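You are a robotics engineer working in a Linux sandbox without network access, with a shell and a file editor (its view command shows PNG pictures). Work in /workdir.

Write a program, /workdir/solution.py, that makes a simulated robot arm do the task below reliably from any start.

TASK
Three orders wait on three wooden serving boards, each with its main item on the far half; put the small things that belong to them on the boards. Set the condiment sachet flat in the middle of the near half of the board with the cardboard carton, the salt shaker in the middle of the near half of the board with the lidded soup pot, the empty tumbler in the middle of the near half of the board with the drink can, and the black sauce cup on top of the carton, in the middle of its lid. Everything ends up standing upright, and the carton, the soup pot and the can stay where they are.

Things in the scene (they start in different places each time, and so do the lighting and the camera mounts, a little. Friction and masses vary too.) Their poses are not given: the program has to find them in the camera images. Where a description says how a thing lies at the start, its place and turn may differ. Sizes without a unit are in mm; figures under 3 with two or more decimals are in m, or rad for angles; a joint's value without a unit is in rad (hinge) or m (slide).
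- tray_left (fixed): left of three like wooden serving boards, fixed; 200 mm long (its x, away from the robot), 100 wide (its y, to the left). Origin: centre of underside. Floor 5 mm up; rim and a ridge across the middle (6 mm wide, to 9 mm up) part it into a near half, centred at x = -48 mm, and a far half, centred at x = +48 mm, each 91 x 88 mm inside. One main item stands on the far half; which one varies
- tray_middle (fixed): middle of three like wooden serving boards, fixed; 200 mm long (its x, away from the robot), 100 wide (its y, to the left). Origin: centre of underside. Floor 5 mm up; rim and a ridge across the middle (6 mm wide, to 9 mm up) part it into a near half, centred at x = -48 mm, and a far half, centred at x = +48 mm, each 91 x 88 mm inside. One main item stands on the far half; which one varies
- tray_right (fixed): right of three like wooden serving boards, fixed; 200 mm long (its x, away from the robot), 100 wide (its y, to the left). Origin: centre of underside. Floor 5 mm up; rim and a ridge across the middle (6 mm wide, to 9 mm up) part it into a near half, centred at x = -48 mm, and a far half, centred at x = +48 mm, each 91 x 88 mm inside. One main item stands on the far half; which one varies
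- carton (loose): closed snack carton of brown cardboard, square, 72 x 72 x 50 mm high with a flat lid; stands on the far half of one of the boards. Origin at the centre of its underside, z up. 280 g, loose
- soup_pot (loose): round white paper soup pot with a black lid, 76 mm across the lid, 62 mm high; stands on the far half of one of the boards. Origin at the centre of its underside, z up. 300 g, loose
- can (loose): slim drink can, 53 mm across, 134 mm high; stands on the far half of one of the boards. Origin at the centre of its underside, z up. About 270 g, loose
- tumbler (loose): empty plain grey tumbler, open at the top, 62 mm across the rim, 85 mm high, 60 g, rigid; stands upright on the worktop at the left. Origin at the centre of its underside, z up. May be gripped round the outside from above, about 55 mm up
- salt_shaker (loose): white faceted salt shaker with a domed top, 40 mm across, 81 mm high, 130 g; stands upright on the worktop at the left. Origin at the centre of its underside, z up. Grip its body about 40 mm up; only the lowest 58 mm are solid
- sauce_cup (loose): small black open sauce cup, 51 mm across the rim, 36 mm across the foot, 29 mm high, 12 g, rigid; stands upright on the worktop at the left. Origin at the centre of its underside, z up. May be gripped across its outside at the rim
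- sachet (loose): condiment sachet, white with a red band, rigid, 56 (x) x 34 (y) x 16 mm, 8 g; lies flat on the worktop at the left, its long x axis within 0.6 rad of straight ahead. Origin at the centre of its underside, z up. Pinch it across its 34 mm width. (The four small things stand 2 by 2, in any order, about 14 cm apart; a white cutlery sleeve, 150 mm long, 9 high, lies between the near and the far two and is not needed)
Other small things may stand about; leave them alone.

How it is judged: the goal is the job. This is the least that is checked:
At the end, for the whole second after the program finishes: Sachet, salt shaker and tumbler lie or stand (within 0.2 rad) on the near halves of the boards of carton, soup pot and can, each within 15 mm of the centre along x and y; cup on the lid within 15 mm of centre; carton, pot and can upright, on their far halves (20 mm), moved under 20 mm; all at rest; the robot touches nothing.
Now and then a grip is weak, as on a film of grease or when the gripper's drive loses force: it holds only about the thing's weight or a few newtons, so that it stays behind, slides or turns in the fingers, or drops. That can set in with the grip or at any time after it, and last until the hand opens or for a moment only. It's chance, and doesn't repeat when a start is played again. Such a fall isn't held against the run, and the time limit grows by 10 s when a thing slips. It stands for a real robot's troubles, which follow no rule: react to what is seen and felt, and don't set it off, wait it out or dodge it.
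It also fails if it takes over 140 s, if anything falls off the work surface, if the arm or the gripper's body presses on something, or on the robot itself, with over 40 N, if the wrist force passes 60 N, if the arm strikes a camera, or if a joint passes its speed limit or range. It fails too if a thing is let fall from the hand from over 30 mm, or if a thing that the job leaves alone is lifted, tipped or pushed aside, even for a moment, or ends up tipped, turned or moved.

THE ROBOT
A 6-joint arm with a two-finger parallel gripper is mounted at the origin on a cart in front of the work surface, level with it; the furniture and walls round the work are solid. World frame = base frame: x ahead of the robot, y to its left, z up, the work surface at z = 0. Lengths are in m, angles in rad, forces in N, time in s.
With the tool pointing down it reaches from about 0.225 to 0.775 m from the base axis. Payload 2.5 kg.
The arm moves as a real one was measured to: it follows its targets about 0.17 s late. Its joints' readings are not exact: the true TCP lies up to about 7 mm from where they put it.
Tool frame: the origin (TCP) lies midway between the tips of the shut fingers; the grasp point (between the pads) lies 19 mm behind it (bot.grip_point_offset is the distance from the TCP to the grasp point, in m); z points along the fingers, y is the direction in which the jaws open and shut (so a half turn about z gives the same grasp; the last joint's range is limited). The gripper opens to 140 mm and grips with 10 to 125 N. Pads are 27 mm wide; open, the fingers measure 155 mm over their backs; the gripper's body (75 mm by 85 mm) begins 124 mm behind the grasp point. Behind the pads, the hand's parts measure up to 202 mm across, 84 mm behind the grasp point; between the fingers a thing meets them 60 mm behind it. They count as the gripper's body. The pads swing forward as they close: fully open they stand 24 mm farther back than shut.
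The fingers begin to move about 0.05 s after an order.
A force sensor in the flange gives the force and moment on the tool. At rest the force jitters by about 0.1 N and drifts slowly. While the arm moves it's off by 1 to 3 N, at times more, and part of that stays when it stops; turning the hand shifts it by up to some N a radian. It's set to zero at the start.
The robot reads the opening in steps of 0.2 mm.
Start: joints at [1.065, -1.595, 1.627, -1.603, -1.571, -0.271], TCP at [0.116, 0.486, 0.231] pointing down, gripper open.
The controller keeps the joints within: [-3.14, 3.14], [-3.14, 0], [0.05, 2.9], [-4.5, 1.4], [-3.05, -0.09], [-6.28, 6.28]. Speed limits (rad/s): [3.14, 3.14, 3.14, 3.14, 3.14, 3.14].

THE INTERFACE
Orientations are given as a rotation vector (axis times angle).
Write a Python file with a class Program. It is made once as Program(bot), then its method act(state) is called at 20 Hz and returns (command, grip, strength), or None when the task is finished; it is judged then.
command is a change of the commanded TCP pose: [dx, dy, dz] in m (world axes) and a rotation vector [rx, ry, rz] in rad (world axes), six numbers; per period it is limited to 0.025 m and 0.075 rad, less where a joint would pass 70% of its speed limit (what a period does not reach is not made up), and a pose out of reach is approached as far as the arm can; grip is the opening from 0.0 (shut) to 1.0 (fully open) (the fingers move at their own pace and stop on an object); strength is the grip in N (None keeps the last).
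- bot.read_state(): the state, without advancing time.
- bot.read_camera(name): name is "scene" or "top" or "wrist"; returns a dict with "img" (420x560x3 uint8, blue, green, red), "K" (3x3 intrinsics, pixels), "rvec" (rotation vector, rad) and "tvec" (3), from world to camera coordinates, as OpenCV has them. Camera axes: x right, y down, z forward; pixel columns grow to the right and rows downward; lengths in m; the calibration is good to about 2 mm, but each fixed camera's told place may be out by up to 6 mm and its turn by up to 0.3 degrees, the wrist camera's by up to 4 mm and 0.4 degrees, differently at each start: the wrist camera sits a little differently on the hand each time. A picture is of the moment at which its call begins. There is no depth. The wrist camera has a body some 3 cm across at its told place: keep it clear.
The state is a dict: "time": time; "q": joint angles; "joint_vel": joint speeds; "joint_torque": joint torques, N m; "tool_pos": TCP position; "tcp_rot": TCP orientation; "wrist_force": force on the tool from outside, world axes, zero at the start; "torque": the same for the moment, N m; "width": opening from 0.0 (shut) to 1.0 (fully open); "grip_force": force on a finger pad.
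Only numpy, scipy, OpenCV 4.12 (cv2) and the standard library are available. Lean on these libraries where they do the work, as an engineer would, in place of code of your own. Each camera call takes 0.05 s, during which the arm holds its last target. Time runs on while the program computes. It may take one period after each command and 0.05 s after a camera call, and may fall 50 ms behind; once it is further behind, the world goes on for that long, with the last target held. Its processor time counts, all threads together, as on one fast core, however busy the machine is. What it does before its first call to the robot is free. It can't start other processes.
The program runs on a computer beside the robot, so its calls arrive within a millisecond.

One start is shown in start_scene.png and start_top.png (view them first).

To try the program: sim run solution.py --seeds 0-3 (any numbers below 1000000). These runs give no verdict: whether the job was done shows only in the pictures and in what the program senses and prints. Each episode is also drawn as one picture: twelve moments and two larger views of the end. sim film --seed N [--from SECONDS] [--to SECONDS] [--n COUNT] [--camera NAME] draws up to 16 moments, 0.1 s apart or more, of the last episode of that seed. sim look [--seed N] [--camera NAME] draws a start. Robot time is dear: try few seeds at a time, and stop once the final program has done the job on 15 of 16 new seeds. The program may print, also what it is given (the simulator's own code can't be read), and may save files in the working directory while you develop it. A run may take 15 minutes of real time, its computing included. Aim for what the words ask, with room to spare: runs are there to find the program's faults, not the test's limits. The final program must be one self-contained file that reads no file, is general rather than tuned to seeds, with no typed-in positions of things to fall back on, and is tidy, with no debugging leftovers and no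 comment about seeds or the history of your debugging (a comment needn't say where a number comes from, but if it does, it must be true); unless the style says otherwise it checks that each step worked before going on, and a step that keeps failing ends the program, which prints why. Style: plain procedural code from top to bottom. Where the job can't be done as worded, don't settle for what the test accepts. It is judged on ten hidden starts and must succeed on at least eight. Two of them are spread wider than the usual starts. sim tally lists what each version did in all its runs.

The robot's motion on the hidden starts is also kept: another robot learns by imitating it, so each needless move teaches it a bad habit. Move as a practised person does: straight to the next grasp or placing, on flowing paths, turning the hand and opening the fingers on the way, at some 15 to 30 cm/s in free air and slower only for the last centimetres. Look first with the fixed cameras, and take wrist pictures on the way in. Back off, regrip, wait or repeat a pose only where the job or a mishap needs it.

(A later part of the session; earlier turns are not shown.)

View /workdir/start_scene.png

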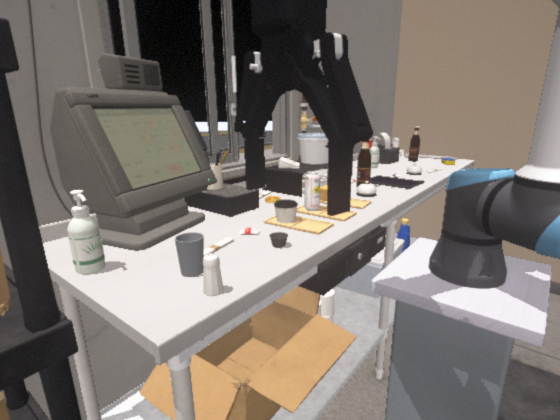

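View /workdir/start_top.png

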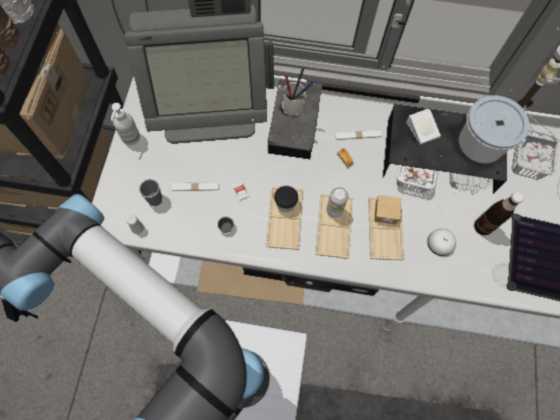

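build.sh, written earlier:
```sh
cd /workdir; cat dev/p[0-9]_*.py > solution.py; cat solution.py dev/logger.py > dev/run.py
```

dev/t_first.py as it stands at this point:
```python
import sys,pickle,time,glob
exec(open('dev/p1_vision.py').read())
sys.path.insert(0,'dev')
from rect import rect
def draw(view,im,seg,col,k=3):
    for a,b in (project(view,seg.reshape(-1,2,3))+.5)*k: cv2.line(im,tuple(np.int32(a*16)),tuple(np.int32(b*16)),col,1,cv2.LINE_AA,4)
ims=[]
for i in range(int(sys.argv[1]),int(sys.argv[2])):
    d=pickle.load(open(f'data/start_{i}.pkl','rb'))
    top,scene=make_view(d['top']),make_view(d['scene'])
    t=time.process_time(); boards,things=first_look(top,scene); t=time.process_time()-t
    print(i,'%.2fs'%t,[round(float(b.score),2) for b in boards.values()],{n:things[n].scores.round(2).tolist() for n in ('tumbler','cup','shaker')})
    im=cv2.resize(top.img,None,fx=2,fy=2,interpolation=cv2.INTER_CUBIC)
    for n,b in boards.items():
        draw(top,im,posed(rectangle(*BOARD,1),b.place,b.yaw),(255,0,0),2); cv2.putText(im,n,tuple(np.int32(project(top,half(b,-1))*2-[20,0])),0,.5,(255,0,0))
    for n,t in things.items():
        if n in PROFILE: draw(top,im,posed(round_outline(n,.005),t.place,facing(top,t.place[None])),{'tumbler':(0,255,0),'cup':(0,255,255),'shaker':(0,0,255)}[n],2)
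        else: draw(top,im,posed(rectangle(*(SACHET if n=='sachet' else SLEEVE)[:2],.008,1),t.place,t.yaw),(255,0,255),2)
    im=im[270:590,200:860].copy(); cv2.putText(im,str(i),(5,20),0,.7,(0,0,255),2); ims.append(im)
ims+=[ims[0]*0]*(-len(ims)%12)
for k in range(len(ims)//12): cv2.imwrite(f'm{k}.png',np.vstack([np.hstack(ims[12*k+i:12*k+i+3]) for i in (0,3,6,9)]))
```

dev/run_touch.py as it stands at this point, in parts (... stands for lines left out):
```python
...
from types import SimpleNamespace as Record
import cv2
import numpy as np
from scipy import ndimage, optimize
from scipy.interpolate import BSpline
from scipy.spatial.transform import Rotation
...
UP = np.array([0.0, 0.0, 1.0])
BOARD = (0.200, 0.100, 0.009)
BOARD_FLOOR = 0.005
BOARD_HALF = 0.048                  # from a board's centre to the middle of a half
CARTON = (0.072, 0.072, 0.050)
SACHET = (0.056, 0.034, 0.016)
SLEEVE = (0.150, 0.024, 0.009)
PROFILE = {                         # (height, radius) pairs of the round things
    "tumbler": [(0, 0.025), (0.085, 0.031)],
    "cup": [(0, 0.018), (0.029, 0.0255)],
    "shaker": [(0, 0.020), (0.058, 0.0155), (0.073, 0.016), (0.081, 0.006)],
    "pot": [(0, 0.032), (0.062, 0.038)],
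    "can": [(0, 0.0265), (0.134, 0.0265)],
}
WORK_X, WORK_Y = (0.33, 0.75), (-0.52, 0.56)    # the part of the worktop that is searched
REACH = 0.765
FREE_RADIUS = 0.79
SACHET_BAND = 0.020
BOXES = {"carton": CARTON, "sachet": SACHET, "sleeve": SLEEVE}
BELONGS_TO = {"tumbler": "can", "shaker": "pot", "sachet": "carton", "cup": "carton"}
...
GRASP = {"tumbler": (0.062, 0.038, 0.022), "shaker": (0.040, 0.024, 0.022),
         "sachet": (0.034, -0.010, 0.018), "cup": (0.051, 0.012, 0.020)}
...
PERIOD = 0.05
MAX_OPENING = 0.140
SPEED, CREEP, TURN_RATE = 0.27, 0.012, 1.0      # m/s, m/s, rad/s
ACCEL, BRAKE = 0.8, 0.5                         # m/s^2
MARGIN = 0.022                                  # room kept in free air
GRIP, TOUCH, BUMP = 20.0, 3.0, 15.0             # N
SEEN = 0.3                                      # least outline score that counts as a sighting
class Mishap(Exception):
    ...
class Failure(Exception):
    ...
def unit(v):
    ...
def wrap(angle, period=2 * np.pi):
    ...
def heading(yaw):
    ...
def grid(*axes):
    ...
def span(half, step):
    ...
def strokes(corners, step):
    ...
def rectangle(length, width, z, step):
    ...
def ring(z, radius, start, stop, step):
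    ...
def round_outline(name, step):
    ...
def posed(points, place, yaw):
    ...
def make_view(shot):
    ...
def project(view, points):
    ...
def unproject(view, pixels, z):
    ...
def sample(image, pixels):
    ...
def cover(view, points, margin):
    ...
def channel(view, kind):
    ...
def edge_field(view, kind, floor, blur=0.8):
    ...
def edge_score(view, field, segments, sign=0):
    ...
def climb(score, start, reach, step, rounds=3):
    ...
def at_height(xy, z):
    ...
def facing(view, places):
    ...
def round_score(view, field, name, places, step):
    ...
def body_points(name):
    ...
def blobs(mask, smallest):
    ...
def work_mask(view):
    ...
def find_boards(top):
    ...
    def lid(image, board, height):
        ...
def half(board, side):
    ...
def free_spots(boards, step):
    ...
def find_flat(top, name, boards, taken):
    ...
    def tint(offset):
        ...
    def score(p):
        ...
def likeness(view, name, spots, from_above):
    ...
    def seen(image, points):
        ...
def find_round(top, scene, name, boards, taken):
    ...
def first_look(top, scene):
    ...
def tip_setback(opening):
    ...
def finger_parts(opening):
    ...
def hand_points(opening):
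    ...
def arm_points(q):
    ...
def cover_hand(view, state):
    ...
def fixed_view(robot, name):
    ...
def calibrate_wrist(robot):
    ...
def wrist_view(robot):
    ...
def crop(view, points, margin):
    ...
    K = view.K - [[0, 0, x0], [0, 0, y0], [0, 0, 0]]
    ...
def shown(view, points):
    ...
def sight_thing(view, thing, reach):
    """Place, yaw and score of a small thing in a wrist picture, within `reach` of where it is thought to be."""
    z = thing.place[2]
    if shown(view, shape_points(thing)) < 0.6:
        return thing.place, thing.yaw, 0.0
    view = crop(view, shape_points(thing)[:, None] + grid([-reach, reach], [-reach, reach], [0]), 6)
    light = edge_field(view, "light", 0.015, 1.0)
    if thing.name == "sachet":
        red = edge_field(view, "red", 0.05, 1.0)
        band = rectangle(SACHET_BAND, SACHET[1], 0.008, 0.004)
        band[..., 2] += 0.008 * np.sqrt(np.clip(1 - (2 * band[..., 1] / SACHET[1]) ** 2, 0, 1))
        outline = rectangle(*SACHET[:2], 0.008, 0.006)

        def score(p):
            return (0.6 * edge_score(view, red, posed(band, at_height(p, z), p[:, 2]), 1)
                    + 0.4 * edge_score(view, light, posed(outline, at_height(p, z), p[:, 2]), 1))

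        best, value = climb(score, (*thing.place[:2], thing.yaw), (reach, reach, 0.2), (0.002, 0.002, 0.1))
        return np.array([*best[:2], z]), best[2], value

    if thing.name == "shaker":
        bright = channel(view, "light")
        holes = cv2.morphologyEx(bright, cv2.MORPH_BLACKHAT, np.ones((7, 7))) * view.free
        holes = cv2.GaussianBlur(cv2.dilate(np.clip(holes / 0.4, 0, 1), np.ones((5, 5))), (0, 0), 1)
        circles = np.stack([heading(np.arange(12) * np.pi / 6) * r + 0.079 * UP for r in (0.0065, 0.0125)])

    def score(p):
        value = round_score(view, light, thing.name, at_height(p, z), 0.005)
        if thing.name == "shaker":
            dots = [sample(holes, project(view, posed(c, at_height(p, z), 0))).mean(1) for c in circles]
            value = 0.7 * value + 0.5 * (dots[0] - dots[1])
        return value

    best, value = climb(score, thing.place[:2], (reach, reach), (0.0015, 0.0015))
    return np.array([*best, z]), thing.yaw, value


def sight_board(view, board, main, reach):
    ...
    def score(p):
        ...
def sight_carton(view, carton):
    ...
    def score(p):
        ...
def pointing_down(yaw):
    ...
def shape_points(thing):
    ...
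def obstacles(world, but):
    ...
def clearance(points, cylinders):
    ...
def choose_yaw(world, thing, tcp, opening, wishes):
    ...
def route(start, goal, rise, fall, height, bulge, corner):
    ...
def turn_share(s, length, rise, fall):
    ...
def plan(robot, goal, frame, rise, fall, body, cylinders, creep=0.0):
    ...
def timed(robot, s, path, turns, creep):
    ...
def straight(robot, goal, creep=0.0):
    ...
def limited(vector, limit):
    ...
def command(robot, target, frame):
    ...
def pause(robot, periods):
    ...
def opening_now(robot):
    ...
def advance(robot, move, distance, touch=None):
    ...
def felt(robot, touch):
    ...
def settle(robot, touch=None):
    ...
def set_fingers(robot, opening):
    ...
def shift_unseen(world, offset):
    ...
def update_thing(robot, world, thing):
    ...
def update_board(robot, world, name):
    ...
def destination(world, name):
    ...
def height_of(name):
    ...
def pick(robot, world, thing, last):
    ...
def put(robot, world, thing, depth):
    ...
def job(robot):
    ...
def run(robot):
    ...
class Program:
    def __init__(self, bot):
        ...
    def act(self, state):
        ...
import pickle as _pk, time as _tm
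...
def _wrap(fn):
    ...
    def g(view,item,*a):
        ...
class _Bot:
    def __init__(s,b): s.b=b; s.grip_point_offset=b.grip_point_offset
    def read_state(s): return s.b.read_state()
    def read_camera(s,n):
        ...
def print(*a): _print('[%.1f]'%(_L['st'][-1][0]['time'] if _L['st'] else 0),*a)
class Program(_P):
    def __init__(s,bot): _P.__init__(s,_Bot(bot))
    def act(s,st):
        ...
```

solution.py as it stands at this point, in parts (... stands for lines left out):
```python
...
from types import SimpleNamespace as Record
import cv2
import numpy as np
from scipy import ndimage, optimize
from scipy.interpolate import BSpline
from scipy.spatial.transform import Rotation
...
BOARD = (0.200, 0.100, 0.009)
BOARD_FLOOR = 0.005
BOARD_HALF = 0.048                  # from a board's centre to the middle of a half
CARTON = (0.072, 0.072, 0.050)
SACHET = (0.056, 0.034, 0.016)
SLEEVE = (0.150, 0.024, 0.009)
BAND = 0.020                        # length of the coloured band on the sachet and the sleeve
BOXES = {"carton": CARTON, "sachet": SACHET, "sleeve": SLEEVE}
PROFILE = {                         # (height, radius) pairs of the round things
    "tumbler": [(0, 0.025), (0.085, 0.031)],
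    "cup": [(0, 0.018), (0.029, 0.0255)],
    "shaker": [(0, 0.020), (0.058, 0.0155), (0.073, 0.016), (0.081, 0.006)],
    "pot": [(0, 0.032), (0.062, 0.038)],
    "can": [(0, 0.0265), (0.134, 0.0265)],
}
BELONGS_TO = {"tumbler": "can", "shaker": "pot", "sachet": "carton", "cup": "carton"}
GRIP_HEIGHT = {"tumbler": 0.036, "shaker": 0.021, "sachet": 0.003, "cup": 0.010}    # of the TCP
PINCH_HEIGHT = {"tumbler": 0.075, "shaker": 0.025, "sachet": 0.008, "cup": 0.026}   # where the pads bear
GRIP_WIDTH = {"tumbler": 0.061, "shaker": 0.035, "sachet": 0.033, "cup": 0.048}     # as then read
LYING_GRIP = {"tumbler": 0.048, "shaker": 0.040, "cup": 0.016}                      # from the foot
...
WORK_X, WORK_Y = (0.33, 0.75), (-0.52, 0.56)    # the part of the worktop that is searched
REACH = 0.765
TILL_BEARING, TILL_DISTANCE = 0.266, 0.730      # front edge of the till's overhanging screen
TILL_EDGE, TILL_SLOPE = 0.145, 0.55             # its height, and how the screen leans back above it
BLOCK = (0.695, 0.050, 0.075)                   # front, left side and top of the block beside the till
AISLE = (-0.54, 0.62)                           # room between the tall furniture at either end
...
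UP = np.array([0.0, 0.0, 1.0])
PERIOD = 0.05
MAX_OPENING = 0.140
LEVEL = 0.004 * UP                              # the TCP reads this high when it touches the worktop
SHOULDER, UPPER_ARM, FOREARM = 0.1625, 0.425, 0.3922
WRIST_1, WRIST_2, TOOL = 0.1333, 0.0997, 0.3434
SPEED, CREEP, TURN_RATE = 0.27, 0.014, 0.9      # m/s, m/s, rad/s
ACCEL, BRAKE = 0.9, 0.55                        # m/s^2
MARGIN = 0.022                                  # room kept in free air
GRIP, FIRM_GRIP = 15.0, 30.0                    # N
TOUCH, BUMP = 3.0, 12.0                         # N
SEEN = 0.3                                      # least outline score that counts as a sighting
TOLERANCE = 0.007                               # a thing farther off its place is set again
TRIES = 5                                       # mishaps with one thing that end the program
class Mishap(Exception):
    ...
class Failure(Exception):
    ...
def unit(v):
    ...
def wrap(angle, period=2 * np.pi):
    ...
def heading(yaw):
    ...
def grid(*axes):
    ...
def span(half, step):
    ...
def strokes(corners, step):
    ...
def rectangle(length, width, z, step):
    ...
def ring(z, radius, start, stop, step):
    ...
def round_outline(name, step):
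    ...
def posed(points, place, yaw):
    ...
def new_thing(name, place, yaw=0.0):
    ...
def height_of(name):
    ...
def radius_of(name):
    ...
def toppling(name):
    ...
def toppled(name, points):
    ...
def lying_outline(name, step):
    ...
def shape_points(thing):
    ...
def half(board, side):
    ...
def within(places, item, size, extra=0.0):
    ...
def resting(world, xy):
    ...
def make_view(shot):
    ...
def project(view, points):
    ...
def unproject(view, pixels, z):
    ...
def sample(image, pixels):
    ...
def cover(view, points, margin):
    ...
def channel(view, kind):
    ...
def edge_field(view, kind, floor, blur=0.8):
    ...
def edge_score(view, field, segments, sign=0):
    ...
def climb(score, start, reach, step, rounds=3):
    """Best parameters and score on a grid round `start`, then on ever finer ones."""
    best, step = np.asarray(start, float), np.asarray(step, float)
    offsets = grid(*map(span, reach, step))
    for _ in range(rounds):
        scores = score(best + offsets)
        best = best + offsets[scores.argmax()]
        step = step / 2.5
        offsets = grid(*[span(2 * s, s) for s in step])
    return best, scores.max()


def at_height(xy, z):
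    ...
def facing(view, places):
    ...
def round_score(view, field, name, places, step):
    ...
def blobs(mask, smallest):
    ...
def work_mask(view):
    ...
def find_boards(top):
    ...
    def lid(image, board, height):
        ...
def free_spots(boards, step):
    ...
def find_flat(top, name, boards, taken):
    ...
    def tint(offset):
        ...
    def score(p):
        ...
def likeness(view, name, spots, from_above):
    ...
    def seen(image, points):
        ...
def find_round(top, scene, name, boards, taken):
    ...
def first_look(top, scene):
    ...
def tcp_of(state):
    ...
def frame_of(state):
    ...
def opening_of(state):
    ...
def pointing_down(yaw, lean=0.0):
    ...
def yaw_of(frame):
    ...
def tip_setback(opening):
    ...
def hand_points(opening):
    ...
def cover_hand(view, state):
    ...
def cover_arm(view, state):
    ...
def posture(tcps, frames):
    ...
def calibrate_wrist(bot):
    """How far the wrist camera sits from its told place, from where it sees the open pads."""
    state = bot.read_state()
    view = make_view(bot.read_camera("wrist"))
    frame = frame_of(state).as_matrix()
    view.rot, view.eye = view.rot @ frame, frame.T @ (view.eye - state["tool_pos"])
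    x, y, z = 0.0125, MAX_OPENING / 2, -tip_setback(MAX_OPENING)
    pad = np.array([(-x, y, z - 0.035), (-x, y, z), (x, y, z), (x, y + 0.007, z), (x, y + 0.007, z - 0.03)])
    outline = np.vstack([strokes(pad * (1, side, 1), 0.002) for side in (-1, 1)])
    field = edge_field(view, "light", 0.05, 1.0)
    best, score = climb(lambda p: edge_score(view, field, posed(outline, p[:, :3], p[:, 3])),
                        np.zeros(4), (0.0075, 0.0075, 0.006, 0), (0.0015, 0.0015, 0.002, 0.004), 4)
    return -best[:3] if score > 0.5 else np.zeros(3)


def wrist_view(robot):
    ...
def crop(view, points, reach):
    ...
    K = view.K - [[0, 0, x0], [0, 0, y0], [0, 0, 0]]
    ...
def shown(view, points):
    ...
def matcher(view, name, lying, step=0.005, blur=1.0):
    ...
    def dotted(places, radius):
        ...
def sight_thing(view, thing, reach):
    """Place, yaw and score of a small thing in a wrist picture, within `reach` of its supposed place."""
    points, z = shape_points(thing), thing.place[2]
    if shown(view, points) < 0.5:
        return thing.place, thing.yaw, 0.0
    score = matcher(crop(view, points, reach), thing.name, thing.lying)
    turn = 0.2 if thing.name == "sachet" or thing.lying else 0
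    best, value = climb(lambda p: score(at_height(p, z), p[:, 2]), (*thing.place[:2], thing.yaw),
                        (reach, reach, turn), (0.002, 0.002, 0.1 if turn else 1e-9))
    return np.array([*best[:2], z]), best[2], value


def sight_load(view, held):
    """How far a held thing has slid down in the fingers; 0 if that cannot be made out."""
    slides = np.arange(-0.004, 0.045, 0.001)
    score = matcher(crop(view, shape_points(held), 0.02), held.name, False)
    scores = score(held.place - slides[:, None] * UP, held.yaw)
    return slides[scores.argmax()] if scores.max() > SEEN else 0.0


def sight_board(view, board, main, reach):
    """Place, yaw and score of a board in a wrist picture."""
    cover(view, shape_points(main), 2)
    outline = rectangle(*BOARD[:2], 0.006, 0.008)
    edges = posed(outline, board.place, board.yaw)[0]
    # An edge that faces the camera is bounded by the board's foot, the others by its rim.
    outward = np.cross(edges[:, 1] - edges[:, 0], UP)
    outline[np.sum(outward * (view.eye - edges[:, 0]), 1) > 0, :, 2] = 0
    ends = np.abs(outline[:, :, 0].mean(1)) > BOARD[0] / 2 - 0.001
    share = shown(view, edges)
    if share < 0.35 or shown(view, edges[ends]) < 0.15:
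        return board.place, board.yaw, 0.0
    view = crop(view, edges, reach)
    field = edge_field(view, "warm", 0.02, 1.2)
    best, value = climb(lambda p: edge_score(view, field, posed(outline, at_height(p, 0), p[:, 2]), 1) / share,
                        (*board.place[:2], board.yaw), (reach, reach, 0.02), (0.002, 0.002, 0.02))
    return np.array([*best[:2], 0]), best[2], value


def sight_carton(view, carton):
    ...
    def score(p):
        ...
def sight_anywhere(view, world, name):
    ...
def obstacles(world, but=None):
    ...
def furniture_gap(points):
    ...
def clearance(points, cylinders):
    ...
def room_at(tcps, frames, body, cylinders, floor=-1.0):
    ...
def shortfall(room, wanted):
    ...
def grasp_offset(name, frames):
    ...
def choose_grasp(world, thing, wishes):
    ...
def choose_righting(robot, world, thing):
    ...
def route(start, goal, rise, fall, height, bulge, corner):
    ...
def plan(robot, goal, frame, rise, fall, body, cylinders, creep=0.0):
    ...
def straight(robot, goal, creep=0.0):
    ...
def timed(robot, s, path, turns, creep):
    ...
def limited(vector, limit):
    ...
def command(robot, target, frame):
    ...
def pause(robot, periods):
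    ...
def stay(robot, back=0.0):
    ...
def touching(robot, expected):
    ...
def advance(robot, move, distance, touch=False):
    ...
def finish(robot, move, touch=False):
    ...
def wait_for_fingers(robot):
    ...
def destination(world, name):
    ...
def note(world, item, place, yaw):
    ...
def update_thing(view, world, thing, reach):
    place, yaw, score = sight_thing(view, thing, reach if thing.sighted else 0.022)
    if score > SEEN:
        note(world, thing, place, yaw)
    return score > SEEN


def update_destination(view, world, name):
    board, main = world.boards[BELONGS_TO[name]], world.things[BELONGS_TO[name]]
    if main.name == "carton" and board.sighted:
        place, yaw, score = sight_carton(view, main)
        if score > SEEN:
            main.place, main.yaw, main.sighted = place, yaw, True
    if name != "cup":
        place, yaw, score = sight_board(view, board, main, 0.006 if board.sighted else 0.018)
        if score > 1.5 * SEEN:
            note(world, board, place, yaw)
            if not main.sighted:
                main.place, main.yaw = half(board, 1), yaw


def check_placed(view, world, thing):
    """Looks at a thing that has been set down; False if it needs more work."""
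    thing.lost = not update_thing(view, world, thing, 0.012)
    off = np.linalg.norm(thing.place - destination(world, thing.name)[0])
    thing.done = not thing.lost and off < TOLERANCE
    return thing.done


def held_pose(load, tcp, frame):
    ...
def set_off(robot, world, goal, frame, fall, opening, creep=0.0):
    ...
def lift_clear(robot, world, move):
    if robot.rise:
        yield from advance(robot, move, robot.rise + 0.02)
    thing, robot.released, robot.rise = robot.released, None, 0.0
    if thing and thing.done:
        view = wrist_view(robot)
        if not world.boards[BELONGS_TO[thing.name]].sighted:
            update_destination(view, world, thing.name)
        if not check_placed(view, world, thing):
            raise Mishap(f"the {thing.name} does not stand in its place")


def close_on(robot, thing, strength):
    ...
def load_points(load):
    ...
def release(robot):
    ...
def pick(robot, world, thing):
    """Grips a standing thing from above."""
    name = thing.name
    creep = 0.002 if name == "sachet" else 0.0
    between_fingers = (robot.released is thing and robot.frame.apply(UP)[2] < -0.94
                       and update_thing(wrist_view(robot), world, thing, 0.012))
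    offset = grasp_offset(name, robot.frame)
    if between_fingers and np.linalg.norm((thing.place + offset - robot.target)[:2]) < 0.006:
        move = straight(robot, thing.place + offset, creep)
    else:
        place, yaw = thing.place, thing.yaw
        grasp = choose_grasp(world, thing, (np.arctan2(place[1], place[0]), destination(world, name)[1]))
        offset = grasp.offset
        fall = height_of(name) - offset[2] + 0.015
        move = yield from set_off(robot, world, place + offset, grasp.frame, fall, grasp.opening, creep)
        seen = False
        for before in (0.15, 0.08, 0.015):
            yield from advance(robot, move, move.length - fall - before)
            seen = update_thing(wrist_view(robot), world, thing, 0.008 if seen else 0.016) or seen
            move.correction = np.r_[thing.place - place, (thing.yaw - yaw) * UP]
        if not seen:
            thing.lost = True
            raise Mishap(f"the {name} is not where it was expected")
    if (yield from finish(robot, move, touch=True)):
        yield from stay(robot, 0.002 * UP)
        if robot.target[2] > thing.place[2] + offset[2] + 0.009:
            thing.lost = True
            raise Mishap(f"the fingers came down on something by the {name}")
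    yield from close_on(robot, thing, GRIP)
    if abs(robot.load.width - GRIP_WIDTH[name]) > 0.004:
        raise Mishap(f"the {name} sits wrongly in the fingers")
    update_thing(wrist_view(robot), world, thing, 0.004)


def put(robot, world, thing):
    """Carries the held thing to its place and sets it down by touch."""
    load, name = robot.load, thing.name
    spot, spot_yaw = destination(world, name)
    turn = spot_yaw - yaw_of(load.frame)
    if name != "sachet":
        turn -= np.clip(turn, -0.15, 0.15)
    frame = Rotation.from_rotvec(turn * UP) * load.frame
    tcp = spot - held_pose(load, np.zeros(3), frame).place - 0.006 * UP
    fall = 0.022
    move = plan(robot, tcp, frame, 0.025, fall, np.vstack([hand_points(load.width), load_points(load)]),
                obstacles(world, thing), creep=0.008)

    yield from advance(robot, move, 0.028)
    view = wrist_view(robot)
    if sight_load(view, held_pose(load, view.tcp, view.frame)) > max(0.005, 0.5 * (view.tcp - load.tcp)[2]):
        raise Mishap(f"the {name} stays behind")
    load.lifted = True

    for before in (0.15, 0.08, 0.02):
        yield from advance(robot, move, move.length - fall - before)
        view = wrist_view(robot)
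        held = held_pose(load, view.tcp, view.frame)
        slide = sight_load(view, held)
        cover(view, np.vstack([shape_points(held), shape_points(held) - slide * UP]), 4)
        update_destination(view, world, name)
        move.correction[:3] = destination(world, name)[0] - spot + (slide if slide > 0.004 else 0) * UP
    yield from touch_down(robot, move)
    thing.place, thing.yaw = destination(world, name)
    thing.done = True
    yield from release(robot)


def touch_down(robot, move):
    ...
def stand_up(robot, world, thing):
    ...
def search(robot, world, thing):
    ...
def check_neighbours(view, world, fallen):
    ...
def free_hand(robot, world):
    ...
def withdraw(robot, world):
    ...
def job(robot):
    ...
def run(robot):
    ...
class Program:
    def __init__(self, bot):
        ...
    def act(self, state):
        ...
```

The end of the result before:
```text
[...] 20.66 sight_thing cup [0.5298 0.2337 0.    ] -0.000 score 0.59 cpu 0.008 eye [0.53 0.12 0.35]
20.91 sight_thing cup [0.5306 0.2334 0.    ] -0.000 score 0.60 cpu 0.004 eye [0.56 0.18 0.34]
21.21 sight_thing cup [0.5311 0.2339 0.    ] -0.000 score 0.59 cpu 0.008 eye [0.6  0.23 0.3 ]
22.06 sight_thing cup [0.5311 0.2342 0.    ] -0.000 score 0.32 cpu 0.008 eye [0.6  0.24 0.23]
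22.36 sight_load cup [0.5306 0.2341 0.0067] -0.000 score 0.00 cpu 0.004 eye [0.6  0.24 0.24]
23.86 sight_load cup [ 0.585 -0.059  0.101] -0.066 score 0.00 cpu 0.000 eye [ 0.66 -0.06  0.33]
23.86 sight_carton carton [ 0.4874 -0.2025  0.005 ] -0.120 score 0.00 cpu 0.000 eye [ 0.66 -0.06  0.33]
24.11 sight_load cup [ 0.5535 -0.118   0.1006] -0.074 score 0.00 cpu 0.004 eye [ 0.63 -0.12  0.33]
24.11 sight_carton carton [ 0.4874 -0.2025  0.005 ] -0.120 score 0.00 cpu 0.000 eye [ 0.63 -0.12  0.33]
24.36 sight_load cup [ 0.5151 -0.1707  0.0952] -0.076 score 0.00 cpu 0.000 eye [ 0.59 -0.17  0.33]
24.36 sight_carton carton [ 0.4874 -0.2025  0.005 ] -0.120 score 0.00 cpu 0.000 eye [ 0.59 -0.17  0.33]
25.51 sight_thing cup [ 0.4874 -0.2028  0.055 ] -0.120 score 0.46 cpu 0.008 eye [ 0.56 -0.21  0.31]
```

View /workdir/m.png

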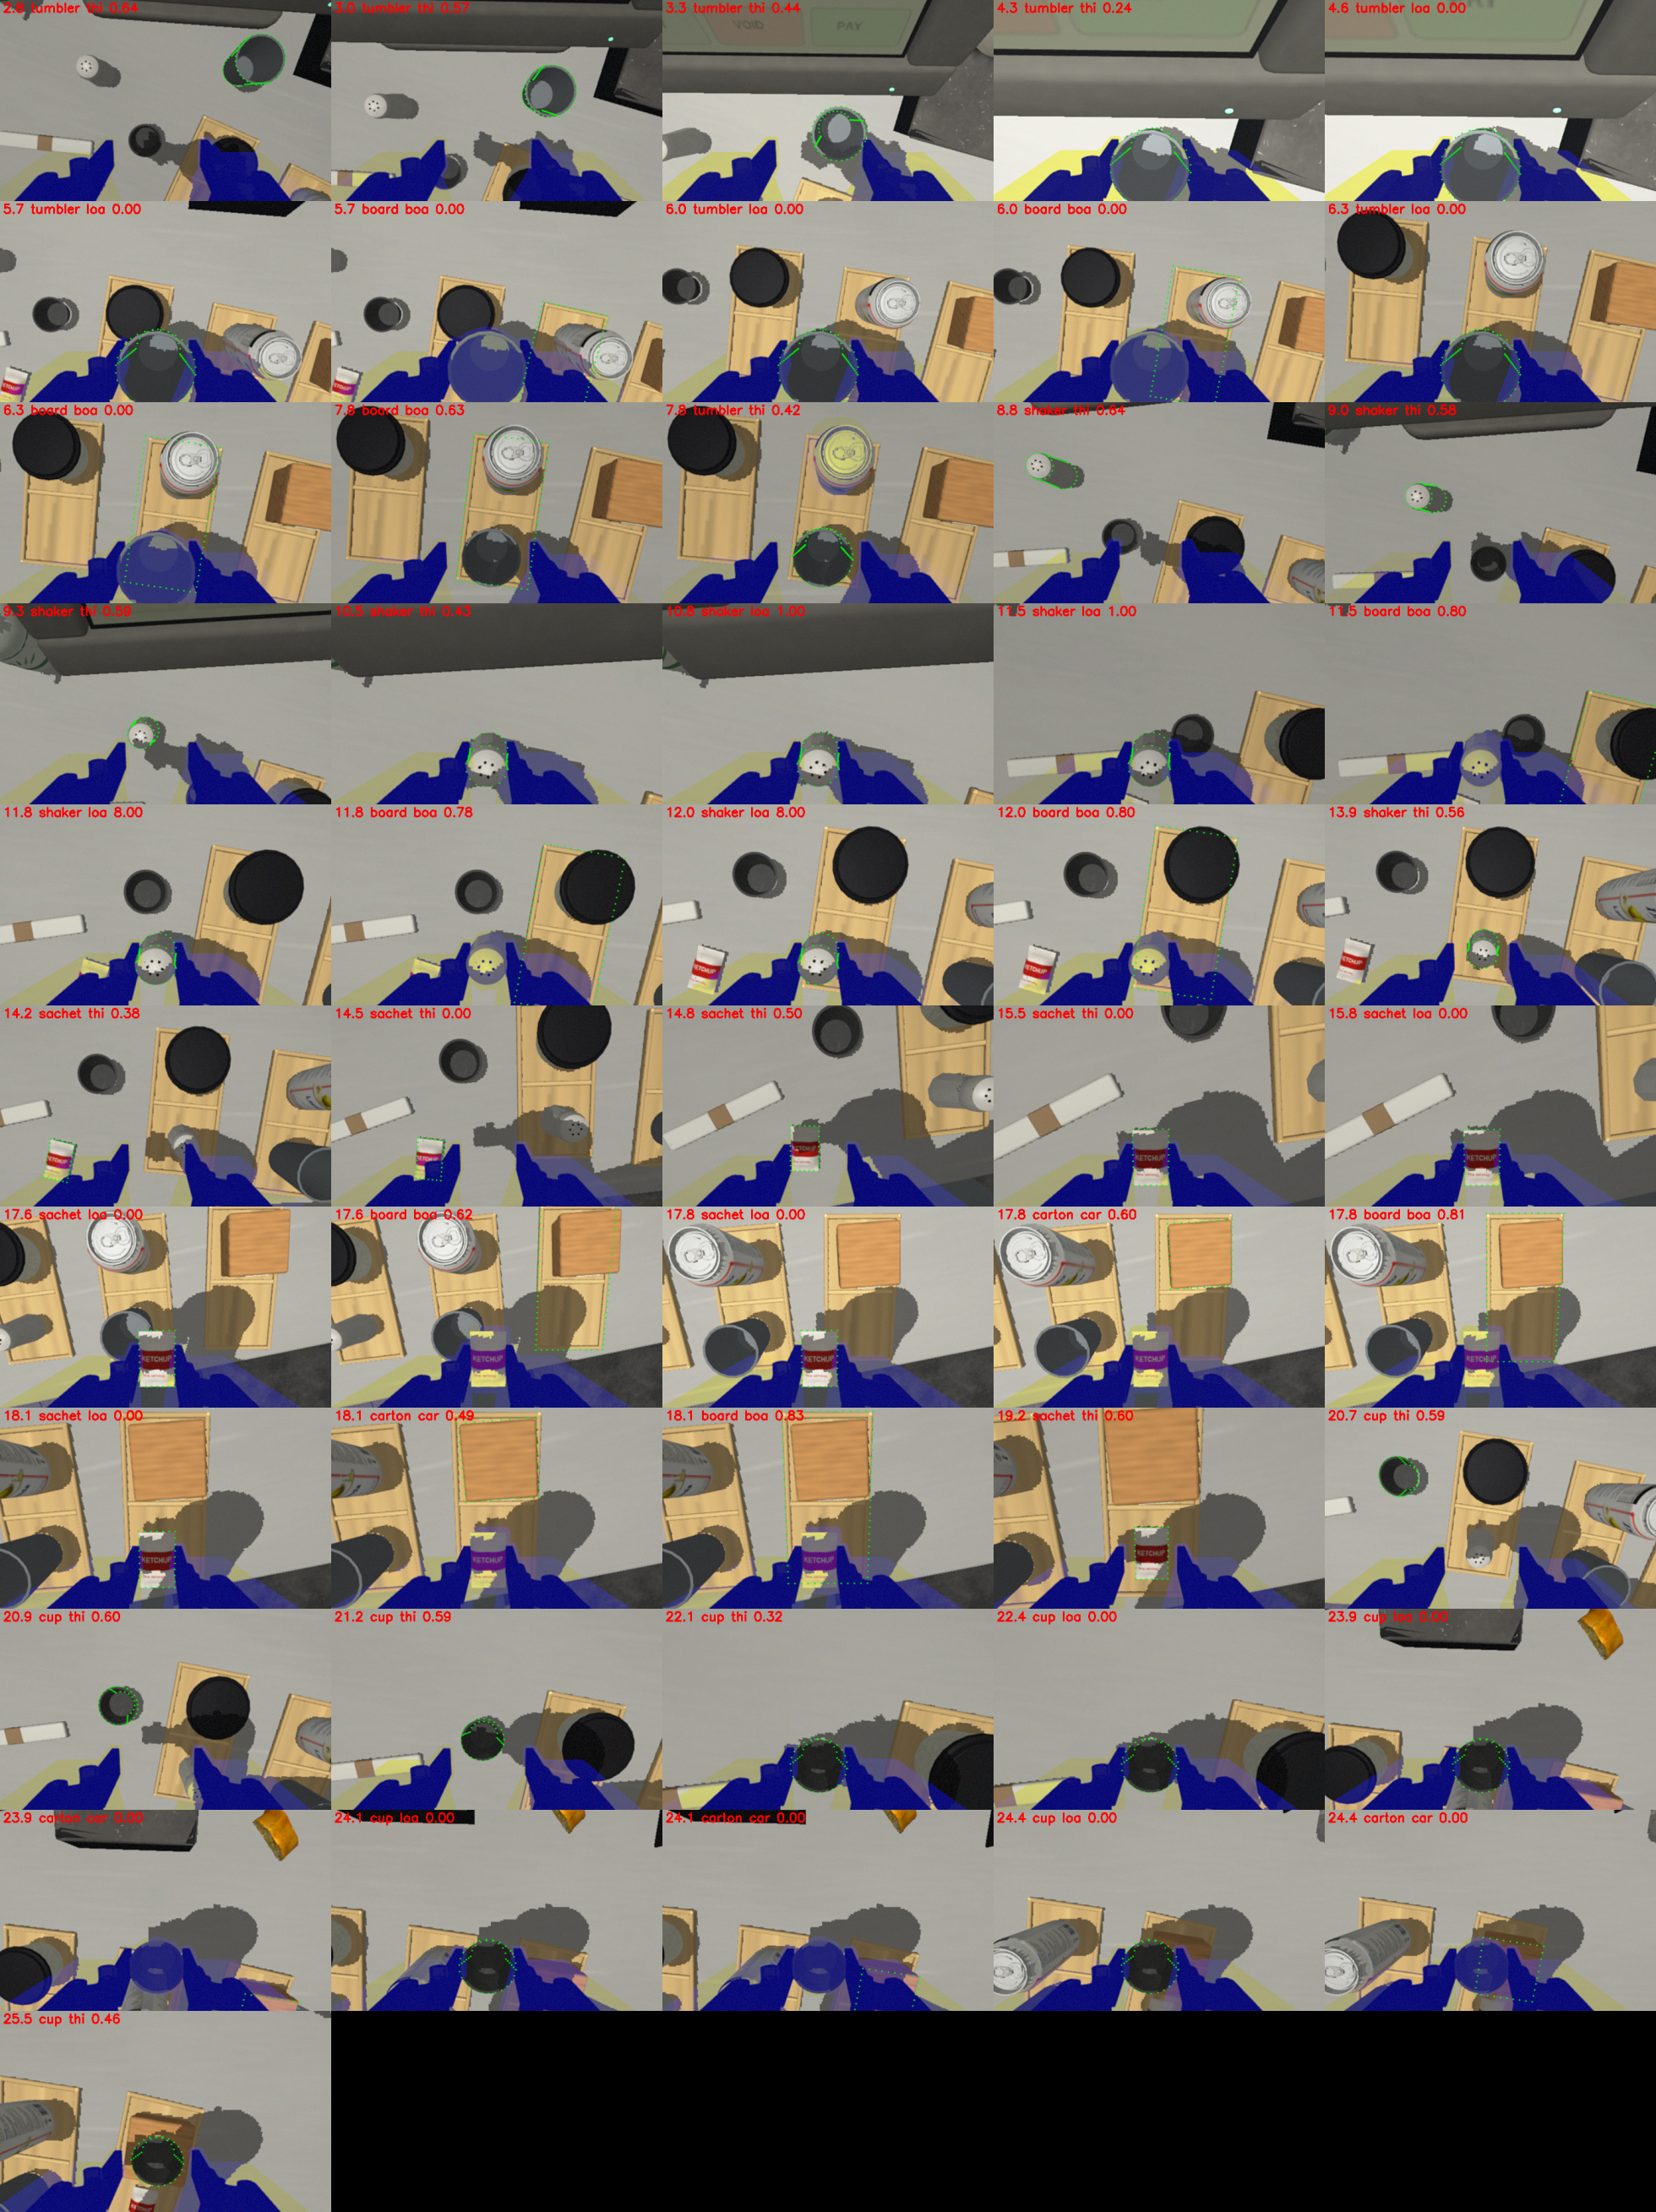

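```bash
cd /workdir; cat > dev/ed.py <<'E'
def sub(f,a,b):
    s=open(f).read(); assert a in s,(f,a); open(f,'w').write(s.replace(a,b))
def between(f,a,b,new):
    s=open(f).read(); i=s.index(a); j=s.index(b,i); open(f,'w').write(s[:i]+new+s[j:])
P1,P2,P3,P4=['/workdir/dev/'+n for n in ('p1_vision.py','p2_wrist.py','p3_motion.py','p4_job.py')]
E
python3 - <<'E'
exec(open('/workdir/dev/ed.py').read())
sub(P2,"if scores.max() > SEEN else 0.0","if scores.max() > SEEN / 2 else 0.0")
sub(P2,'''    if share < 0.35 or shown(view, edges[ends]) < 0.15:
        return board.place, board.yaw, 0.0
''','''    if share < 0.25:
        return board.place, board.yaw, 0.0
    lengthwise = reach if shown(view, edges[ends]) > 0.1 else 0
''')
sub(P2,'''    best, value = climb(lambda p: edge_score(view, field, posed(outline, at_height(p, 0), p[:, 2]), 1) / share,
                        (*board.place[:2], board.yaw), (reach, reach, 0.02), (0.002, 0.002, 0.02))
''','''    best, value = climb(lambda p: edge_score(view, field, posed(outline, at_height(p, 0), p[:, 2]), 1) / share,
                        (*board.place[:2], board.yaw), (lengthwise, reach, 0.02), (0.002, 0.002, 0.02))
''')
sub(P1,'''    offsets = grid(*map(span, reach, step))
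''','''    offsets = grid(*map(span, reach, step))
    free = np.asarray(reach) > 0
''')
sub(P1,"grid(*[span(2 * s, s) for s in step])","grid(*map(span, 2 * step * free, step))")
sub(P2,"(0.002, 0.002, 0.1 if turn else 1e-9)","(0.002, 0.002, 0.1)")
sub(P2,"(0.0075, 0.0075, 0.006, 0), (0.0015, 0.0015, 0.002, 0.004)","(0.0075, 0.0075, 0.006, 0.001), (0.0015, 0.0015, 0.002, 0.006)")
between(P4,"def update_destination","def check_placed",'''def update_board(view, world, name):
    board, main = world.boards[name], world.things[name]
    place, yaw, score = sight_board(view, board, main, 0.01 if board.sighted else 0.02)
    if score > 1.5 * SEEN:
        note(world, board, place, yaw)
        if not main.sighted:
            main.place, main.yaw = half(board, 1), yaw


def update_destination(view, world, name):
    carton = world.things["carton"]
    if BELONGS_TO[name] == "carton" and world.boards["carton"].sighted:
        place, yaw, score = sight_carton(view, carton)
        if score > SEEN:
            carton.place, carton.yaw, carton.sighted = place, yaw, True
    if name != "cup":
        update_board(view, world, BELONGS_TO[name])


''')
sub(P4,'''        if not world.boards[BELONGS_TO[thing.name]].sighted:
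            update_destination(view, world, thing.name)
''','''        if thing.name != "cup":
            update_destination(view, world, thing.name)
''')
sub(P4,'''            seen = update_thing(wrist_view(robot), world, thing, 0.008 if seen else 0.016) or seen
''','''            view = wrist_view(robot)
            seen = update_thing(view, world, thing, 0.008 if seen else 0.016) or seen
''') if 0 else None
E
sh dev/build.sh; python3 - <<'E'
import pickle,glob
exec(open('/workdir/solution.py').read())
np.set_printoptions(precision=4,suppress=True,linewidth=200)
for f in sorted(glob.glob('/workdir/data/run_*')):
    L=pickle.load(open(f,'rb'))
    F=np.array([np.linalg.norm(s[3]) for s in L['st']]);print(f,'peak jolt',F.max().round(1),L['st'][F.argmax()][0]['time'])
    out=[]
    for fn,v,it,a,r,t,cpu in L['sight']:
        v.free=v.free.astype(np.float32)
        if fn=='sight_load' and it.name in('tumbler','cup'):
            sl=np.arange(-0.004,.045,.001);sc=matcher(v,it.name,False)(it.place-sl[:,None]*UP,it.yaw)
            out.append('%s %d %.2f/%.2f'%(it.name[0],round(sl[sc.argmax()]*1000),sc.max(),sc[np.abs(sl-sl[sc.argmax()])>.005].max()))
        if fn=='sight_board' and r[2]==0: r=sight_board(v,it,*a); print('  board',round(t,1),it.place,r[0],round(float(r[2]),2))
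    print('  ',out)
E
cat > dev/hook.py <<'E'

import random as _r
_H=dict(done=set(),t0=None,until=0,w=0)
def HOOK(r,st,c):
    ld=r.load
    if ld and ld.lifted and ld.width and not ld.thing.lying and ld.thing.name in _DROP and ld.thing.name not in _H['done']:
        if _H['t0'] is None: _H['t0']=st['time']+_r.uniform(0.0,1.2)
        if st['time']>_H['t0']:
            _H['done'].add(ld.thing.name);_H['t0']=None;_H['until']=st['time']+0.14;_H['w']=st['width']+0.03
            print('DROP',ld.thing.name,np.round(st['tool_pos'],3))
    if st['time']<_H['until']: return c[0],_H['w'],c[2]
    return c
E
(cat dev/run.py dev/hook.py; echo "_DROP={'tumbler','shaker','sachet','cup'}") > dev/run_drop.py; mv data/run_* data/old; time sim run dev/run_drop.py --seeds 50-53
```

```text
/workdir/data/run_8134302121.pkl peak jolt 24.4 25.0583
  board 5.7 [ 0.4642 -0.0346  0.    ] [ 0.4637 -0.0403  0.    ] 0.85
  board 6.0 [ 0.4642 -0.0346  0.    ] [ 0.4634 -0.0401  0.    ] 0.83
  board 6.3 [ 0.4642 -0.0346  0.    ] [ 0.4633 -0.0406  0.    ] 0.85
   ['t 1 0.24/0.23', 't 1 0.21/0.18', 't 7 0.22/0.22', 't 7 0.20/0.20', 'c 0 0.28/0.20', 'c 0 0.31/0.19', 'c 0 0.31/0.22', 'c 0 0.26/0.21']
/workdir/data/run_8158721216.pkl peak jolt 29.7 12.0667
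  board 11.5 [0.5702 0.0737 0.    ] [0.5702 0.0742 0.    ] 0.74
  board 16.9 [ 0.5575 -0.081   0.    ] [ 0.5575 -0.0807  0.    ] 0.72
   ['t -1 0.22/0.19', 't -1 0.22/0.18', 't -1 0.22/0.18', 't -1 0.22/0.17', 'c 1 0.38/0.30', 'c 0 0.35/0.29', 'c 1 0.39/0.30', 'c 1 0.36/0.30']
/workdir/data/run_8160585649.pkl peak jolt 24.4 11.5583
  board 10.9 [0.5551 0.0422 0.    ] [0.5553 0.0419 0.    ] 0.73
  board 16.5 [ 0.5196 -0.2678  0.    ] [ 0.5196 -0.267   0.    ] 0.68
   ['t -2 0.23/0.18', 't -2 0.20/0.17', 't -1 0.22/0.14', 't -1 0.22/0.14', 'c 1 0.41/0.31', 'c 0 0.33/0.25', 'c 1 0.37/0.27', 'c 1 0.32/0.27']
/workdir/data/run_8168155220.pkl peak jolt 42.5 13.7917
  board 20.3 [ 0.4971 -0.3804  0.    ] [ 0.4971 -0.3799  0.    ] 0.78
   ['t 0 0.27/0.27', 't 1 0.25/0.19', 't 1 0.27/0.22', 't 0 0.27/0.24', 'c 1 0.38/0.31', 'c 0 0.30/0.30', 'c 1 0.35/0.31', 'c 1 0.32/0.29']
seed 50: ran (37.88 s, 0.68 s of it while the program computed)
  peaks (forces smoothed over 0.04 s; joint_speed as a share of its limit): {'wrist_N': 38.32, 'joint_speed': 0.54}
  printed:
    [3.8] DROP tumbler [0.396 0.457 0.073]
    [4.2] Mishap: the tumbler slipped out of the fingers.
    [19.3] DROP shaker [0.383 0.075 0.076]
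    [24.2] DROP sachet [0.528 0.246 0.108]
    [24.5] Mishap: the sachet slipped out of the fingers.
    [34.5] DROP cup [0.454 0.1   0.115]
    [34.9] Mishap: the cup slipped out of the fingers.
    [36.5] Stopped: the cup lies where the hand cannot get at it.
    log /workdir/data/run_8349475611.pkl ['tumbler 1.2mm', 'shaker 5.2mm', 'sachet 302.5mm', 'sachet 1.0mm', 'shaker 4.9mm'] minscore {'sachet': 0.35, 'tumbler': 0.3, 'cup': 0.35, 'shaker': 0.36} slide [-3, 0, 0, 0, 0, -4, 0, -1, -1, -1, 0, 32] mingrip 0.0
seed 51: stopped at 48.08 s: the program stopped with an error, or used up its computing time (48.08 s, 1.48 s of it while the program computed)
  peaks (forces smoothed over 0.04 s; joint_speed as a share of its limit): {'wrist_N': 45.78, 'joint_speed': 0.47}
  printed:
    Traceback (most recent call last):
      File "/workdir/dev/run_drop.py", line 1332, in act
        n='/workdir/data/run_%d.pkl'%(_tm.time_ns()//1000%10**10); _pk.dump(_L,open(n,'wb')); _print('log',n,_L.get('chk'),'minscore',{k:round(min(float(x[4][2]) for x in _L['sight'] if x[0]=='sight_thing' and x[2].name==k and x[4][2]>0),2) for k in {x[2].name for x in _L['sight'] if x[0]=='sight_thing' and x[4][2]>0}},'slide',[int(round(x[4]*1000)) for x in _L['sight'] if x[0]=='sight_load'],'mingrip %.1f'%min([x[0]['grip_force'] for x in _L['st'] if x[4]] or [0]))
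                                                                   ~~~~~~~~^^^^^^^^^^^^^^^^^
    OSError: [Errno 27] File too large
    [5.2] DROP shaker [0.465 0.266 0.067]
    [5.5] Mishap: the shaker slipped out of the fingers.
    [17.5] DROP tumbler [0.539 0.309 0.065]
    [17.8] Mishap: the tumbler slipped out of the fingers.
    [27.0] DROP sachet [ 0.393 -0.081  0.06 ]
    [27.4] Mishap: the sachet slipped out of the fingers.
    [36.6] DROP cup [0.416 0.321 0.107]
    [37.0] Mishap: the cup slipped out of the fingers.
    [48.1] Done: all four things were seen standing in their places.
seed 52: ran (35.32 s, 0.77 s of it while the program computed)
  peaks (forces smoothed over 0.04 s; joint_speed as a share of its limit): {'wrist_N': 26.63, 'joint_speed': 0.62}
  printed:
    [4.1] Mishap: the grip on the shaker gives way.
    [6.1] DROP shaker [0.47  0.195 0.079]
    [6.4] Mishap: the shaker slipped out of the fingers.
    [16.9] DROP tumbler [0.389 0.44  0.065]
    [17.2] Mishap: the tumbler slipped out of the fingers.
    [31.9] DROP sachet [0.471 0.328 0.057]
    [32.2] Mishap: the sachet slipped out of the fingers.
    [33.9] Stopped: there is no room for the hand round the sachet.
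    log /workdir/data/run_8341129902.pkl ['shaker 324.7mm', 'shaker 1.0mm', 'tumbler 6.5mm', 'sachet 165.3mm'] minscore {'tumbler': 0.3, 'sachet': 0.57, 'shaker': 0.38} slide [1, 1, 1, 1, 0, 2, 0, 8] mingrip 0.0
seed 53: stopped at 40.13 s: the force at the wrist passed 60 N (40.13 s, 1.59 s of it while the program computed)
  peaks (forces smoothed over 0.04 s; joint_speed as a share of its limit): {'wrist_N': 60.95, 'joint_speed': 0.4}
  printed:
    [4.5] DROP shaker [0.436 0.14  0.05 ]
    [4.8] Mishap: the shaker slipped out of the fingers.
    [8.6] Mishap: the grip on the shaker gives way.
    [17.2] DROP tumbler [0.424 0.314 0.089]
    [17.6] Mishap: the tumbler slipped out of the fingers.
    [30.5] Mishap: the tumbler does not stand in its place.
seed 50 drawn, picture: /workdir/pics/film_64_50.png
seed 51 drawn, picture: /workdir/pics/film_64_51.png
seed 52 drawn, picture: /workdir/pics/film_64_52.png
seed 53 drawn, picture: /workdir/pics/film_64_53.png
4 run

real	2m9.446s
user	0m0.033s
sys	0m0.013s
```

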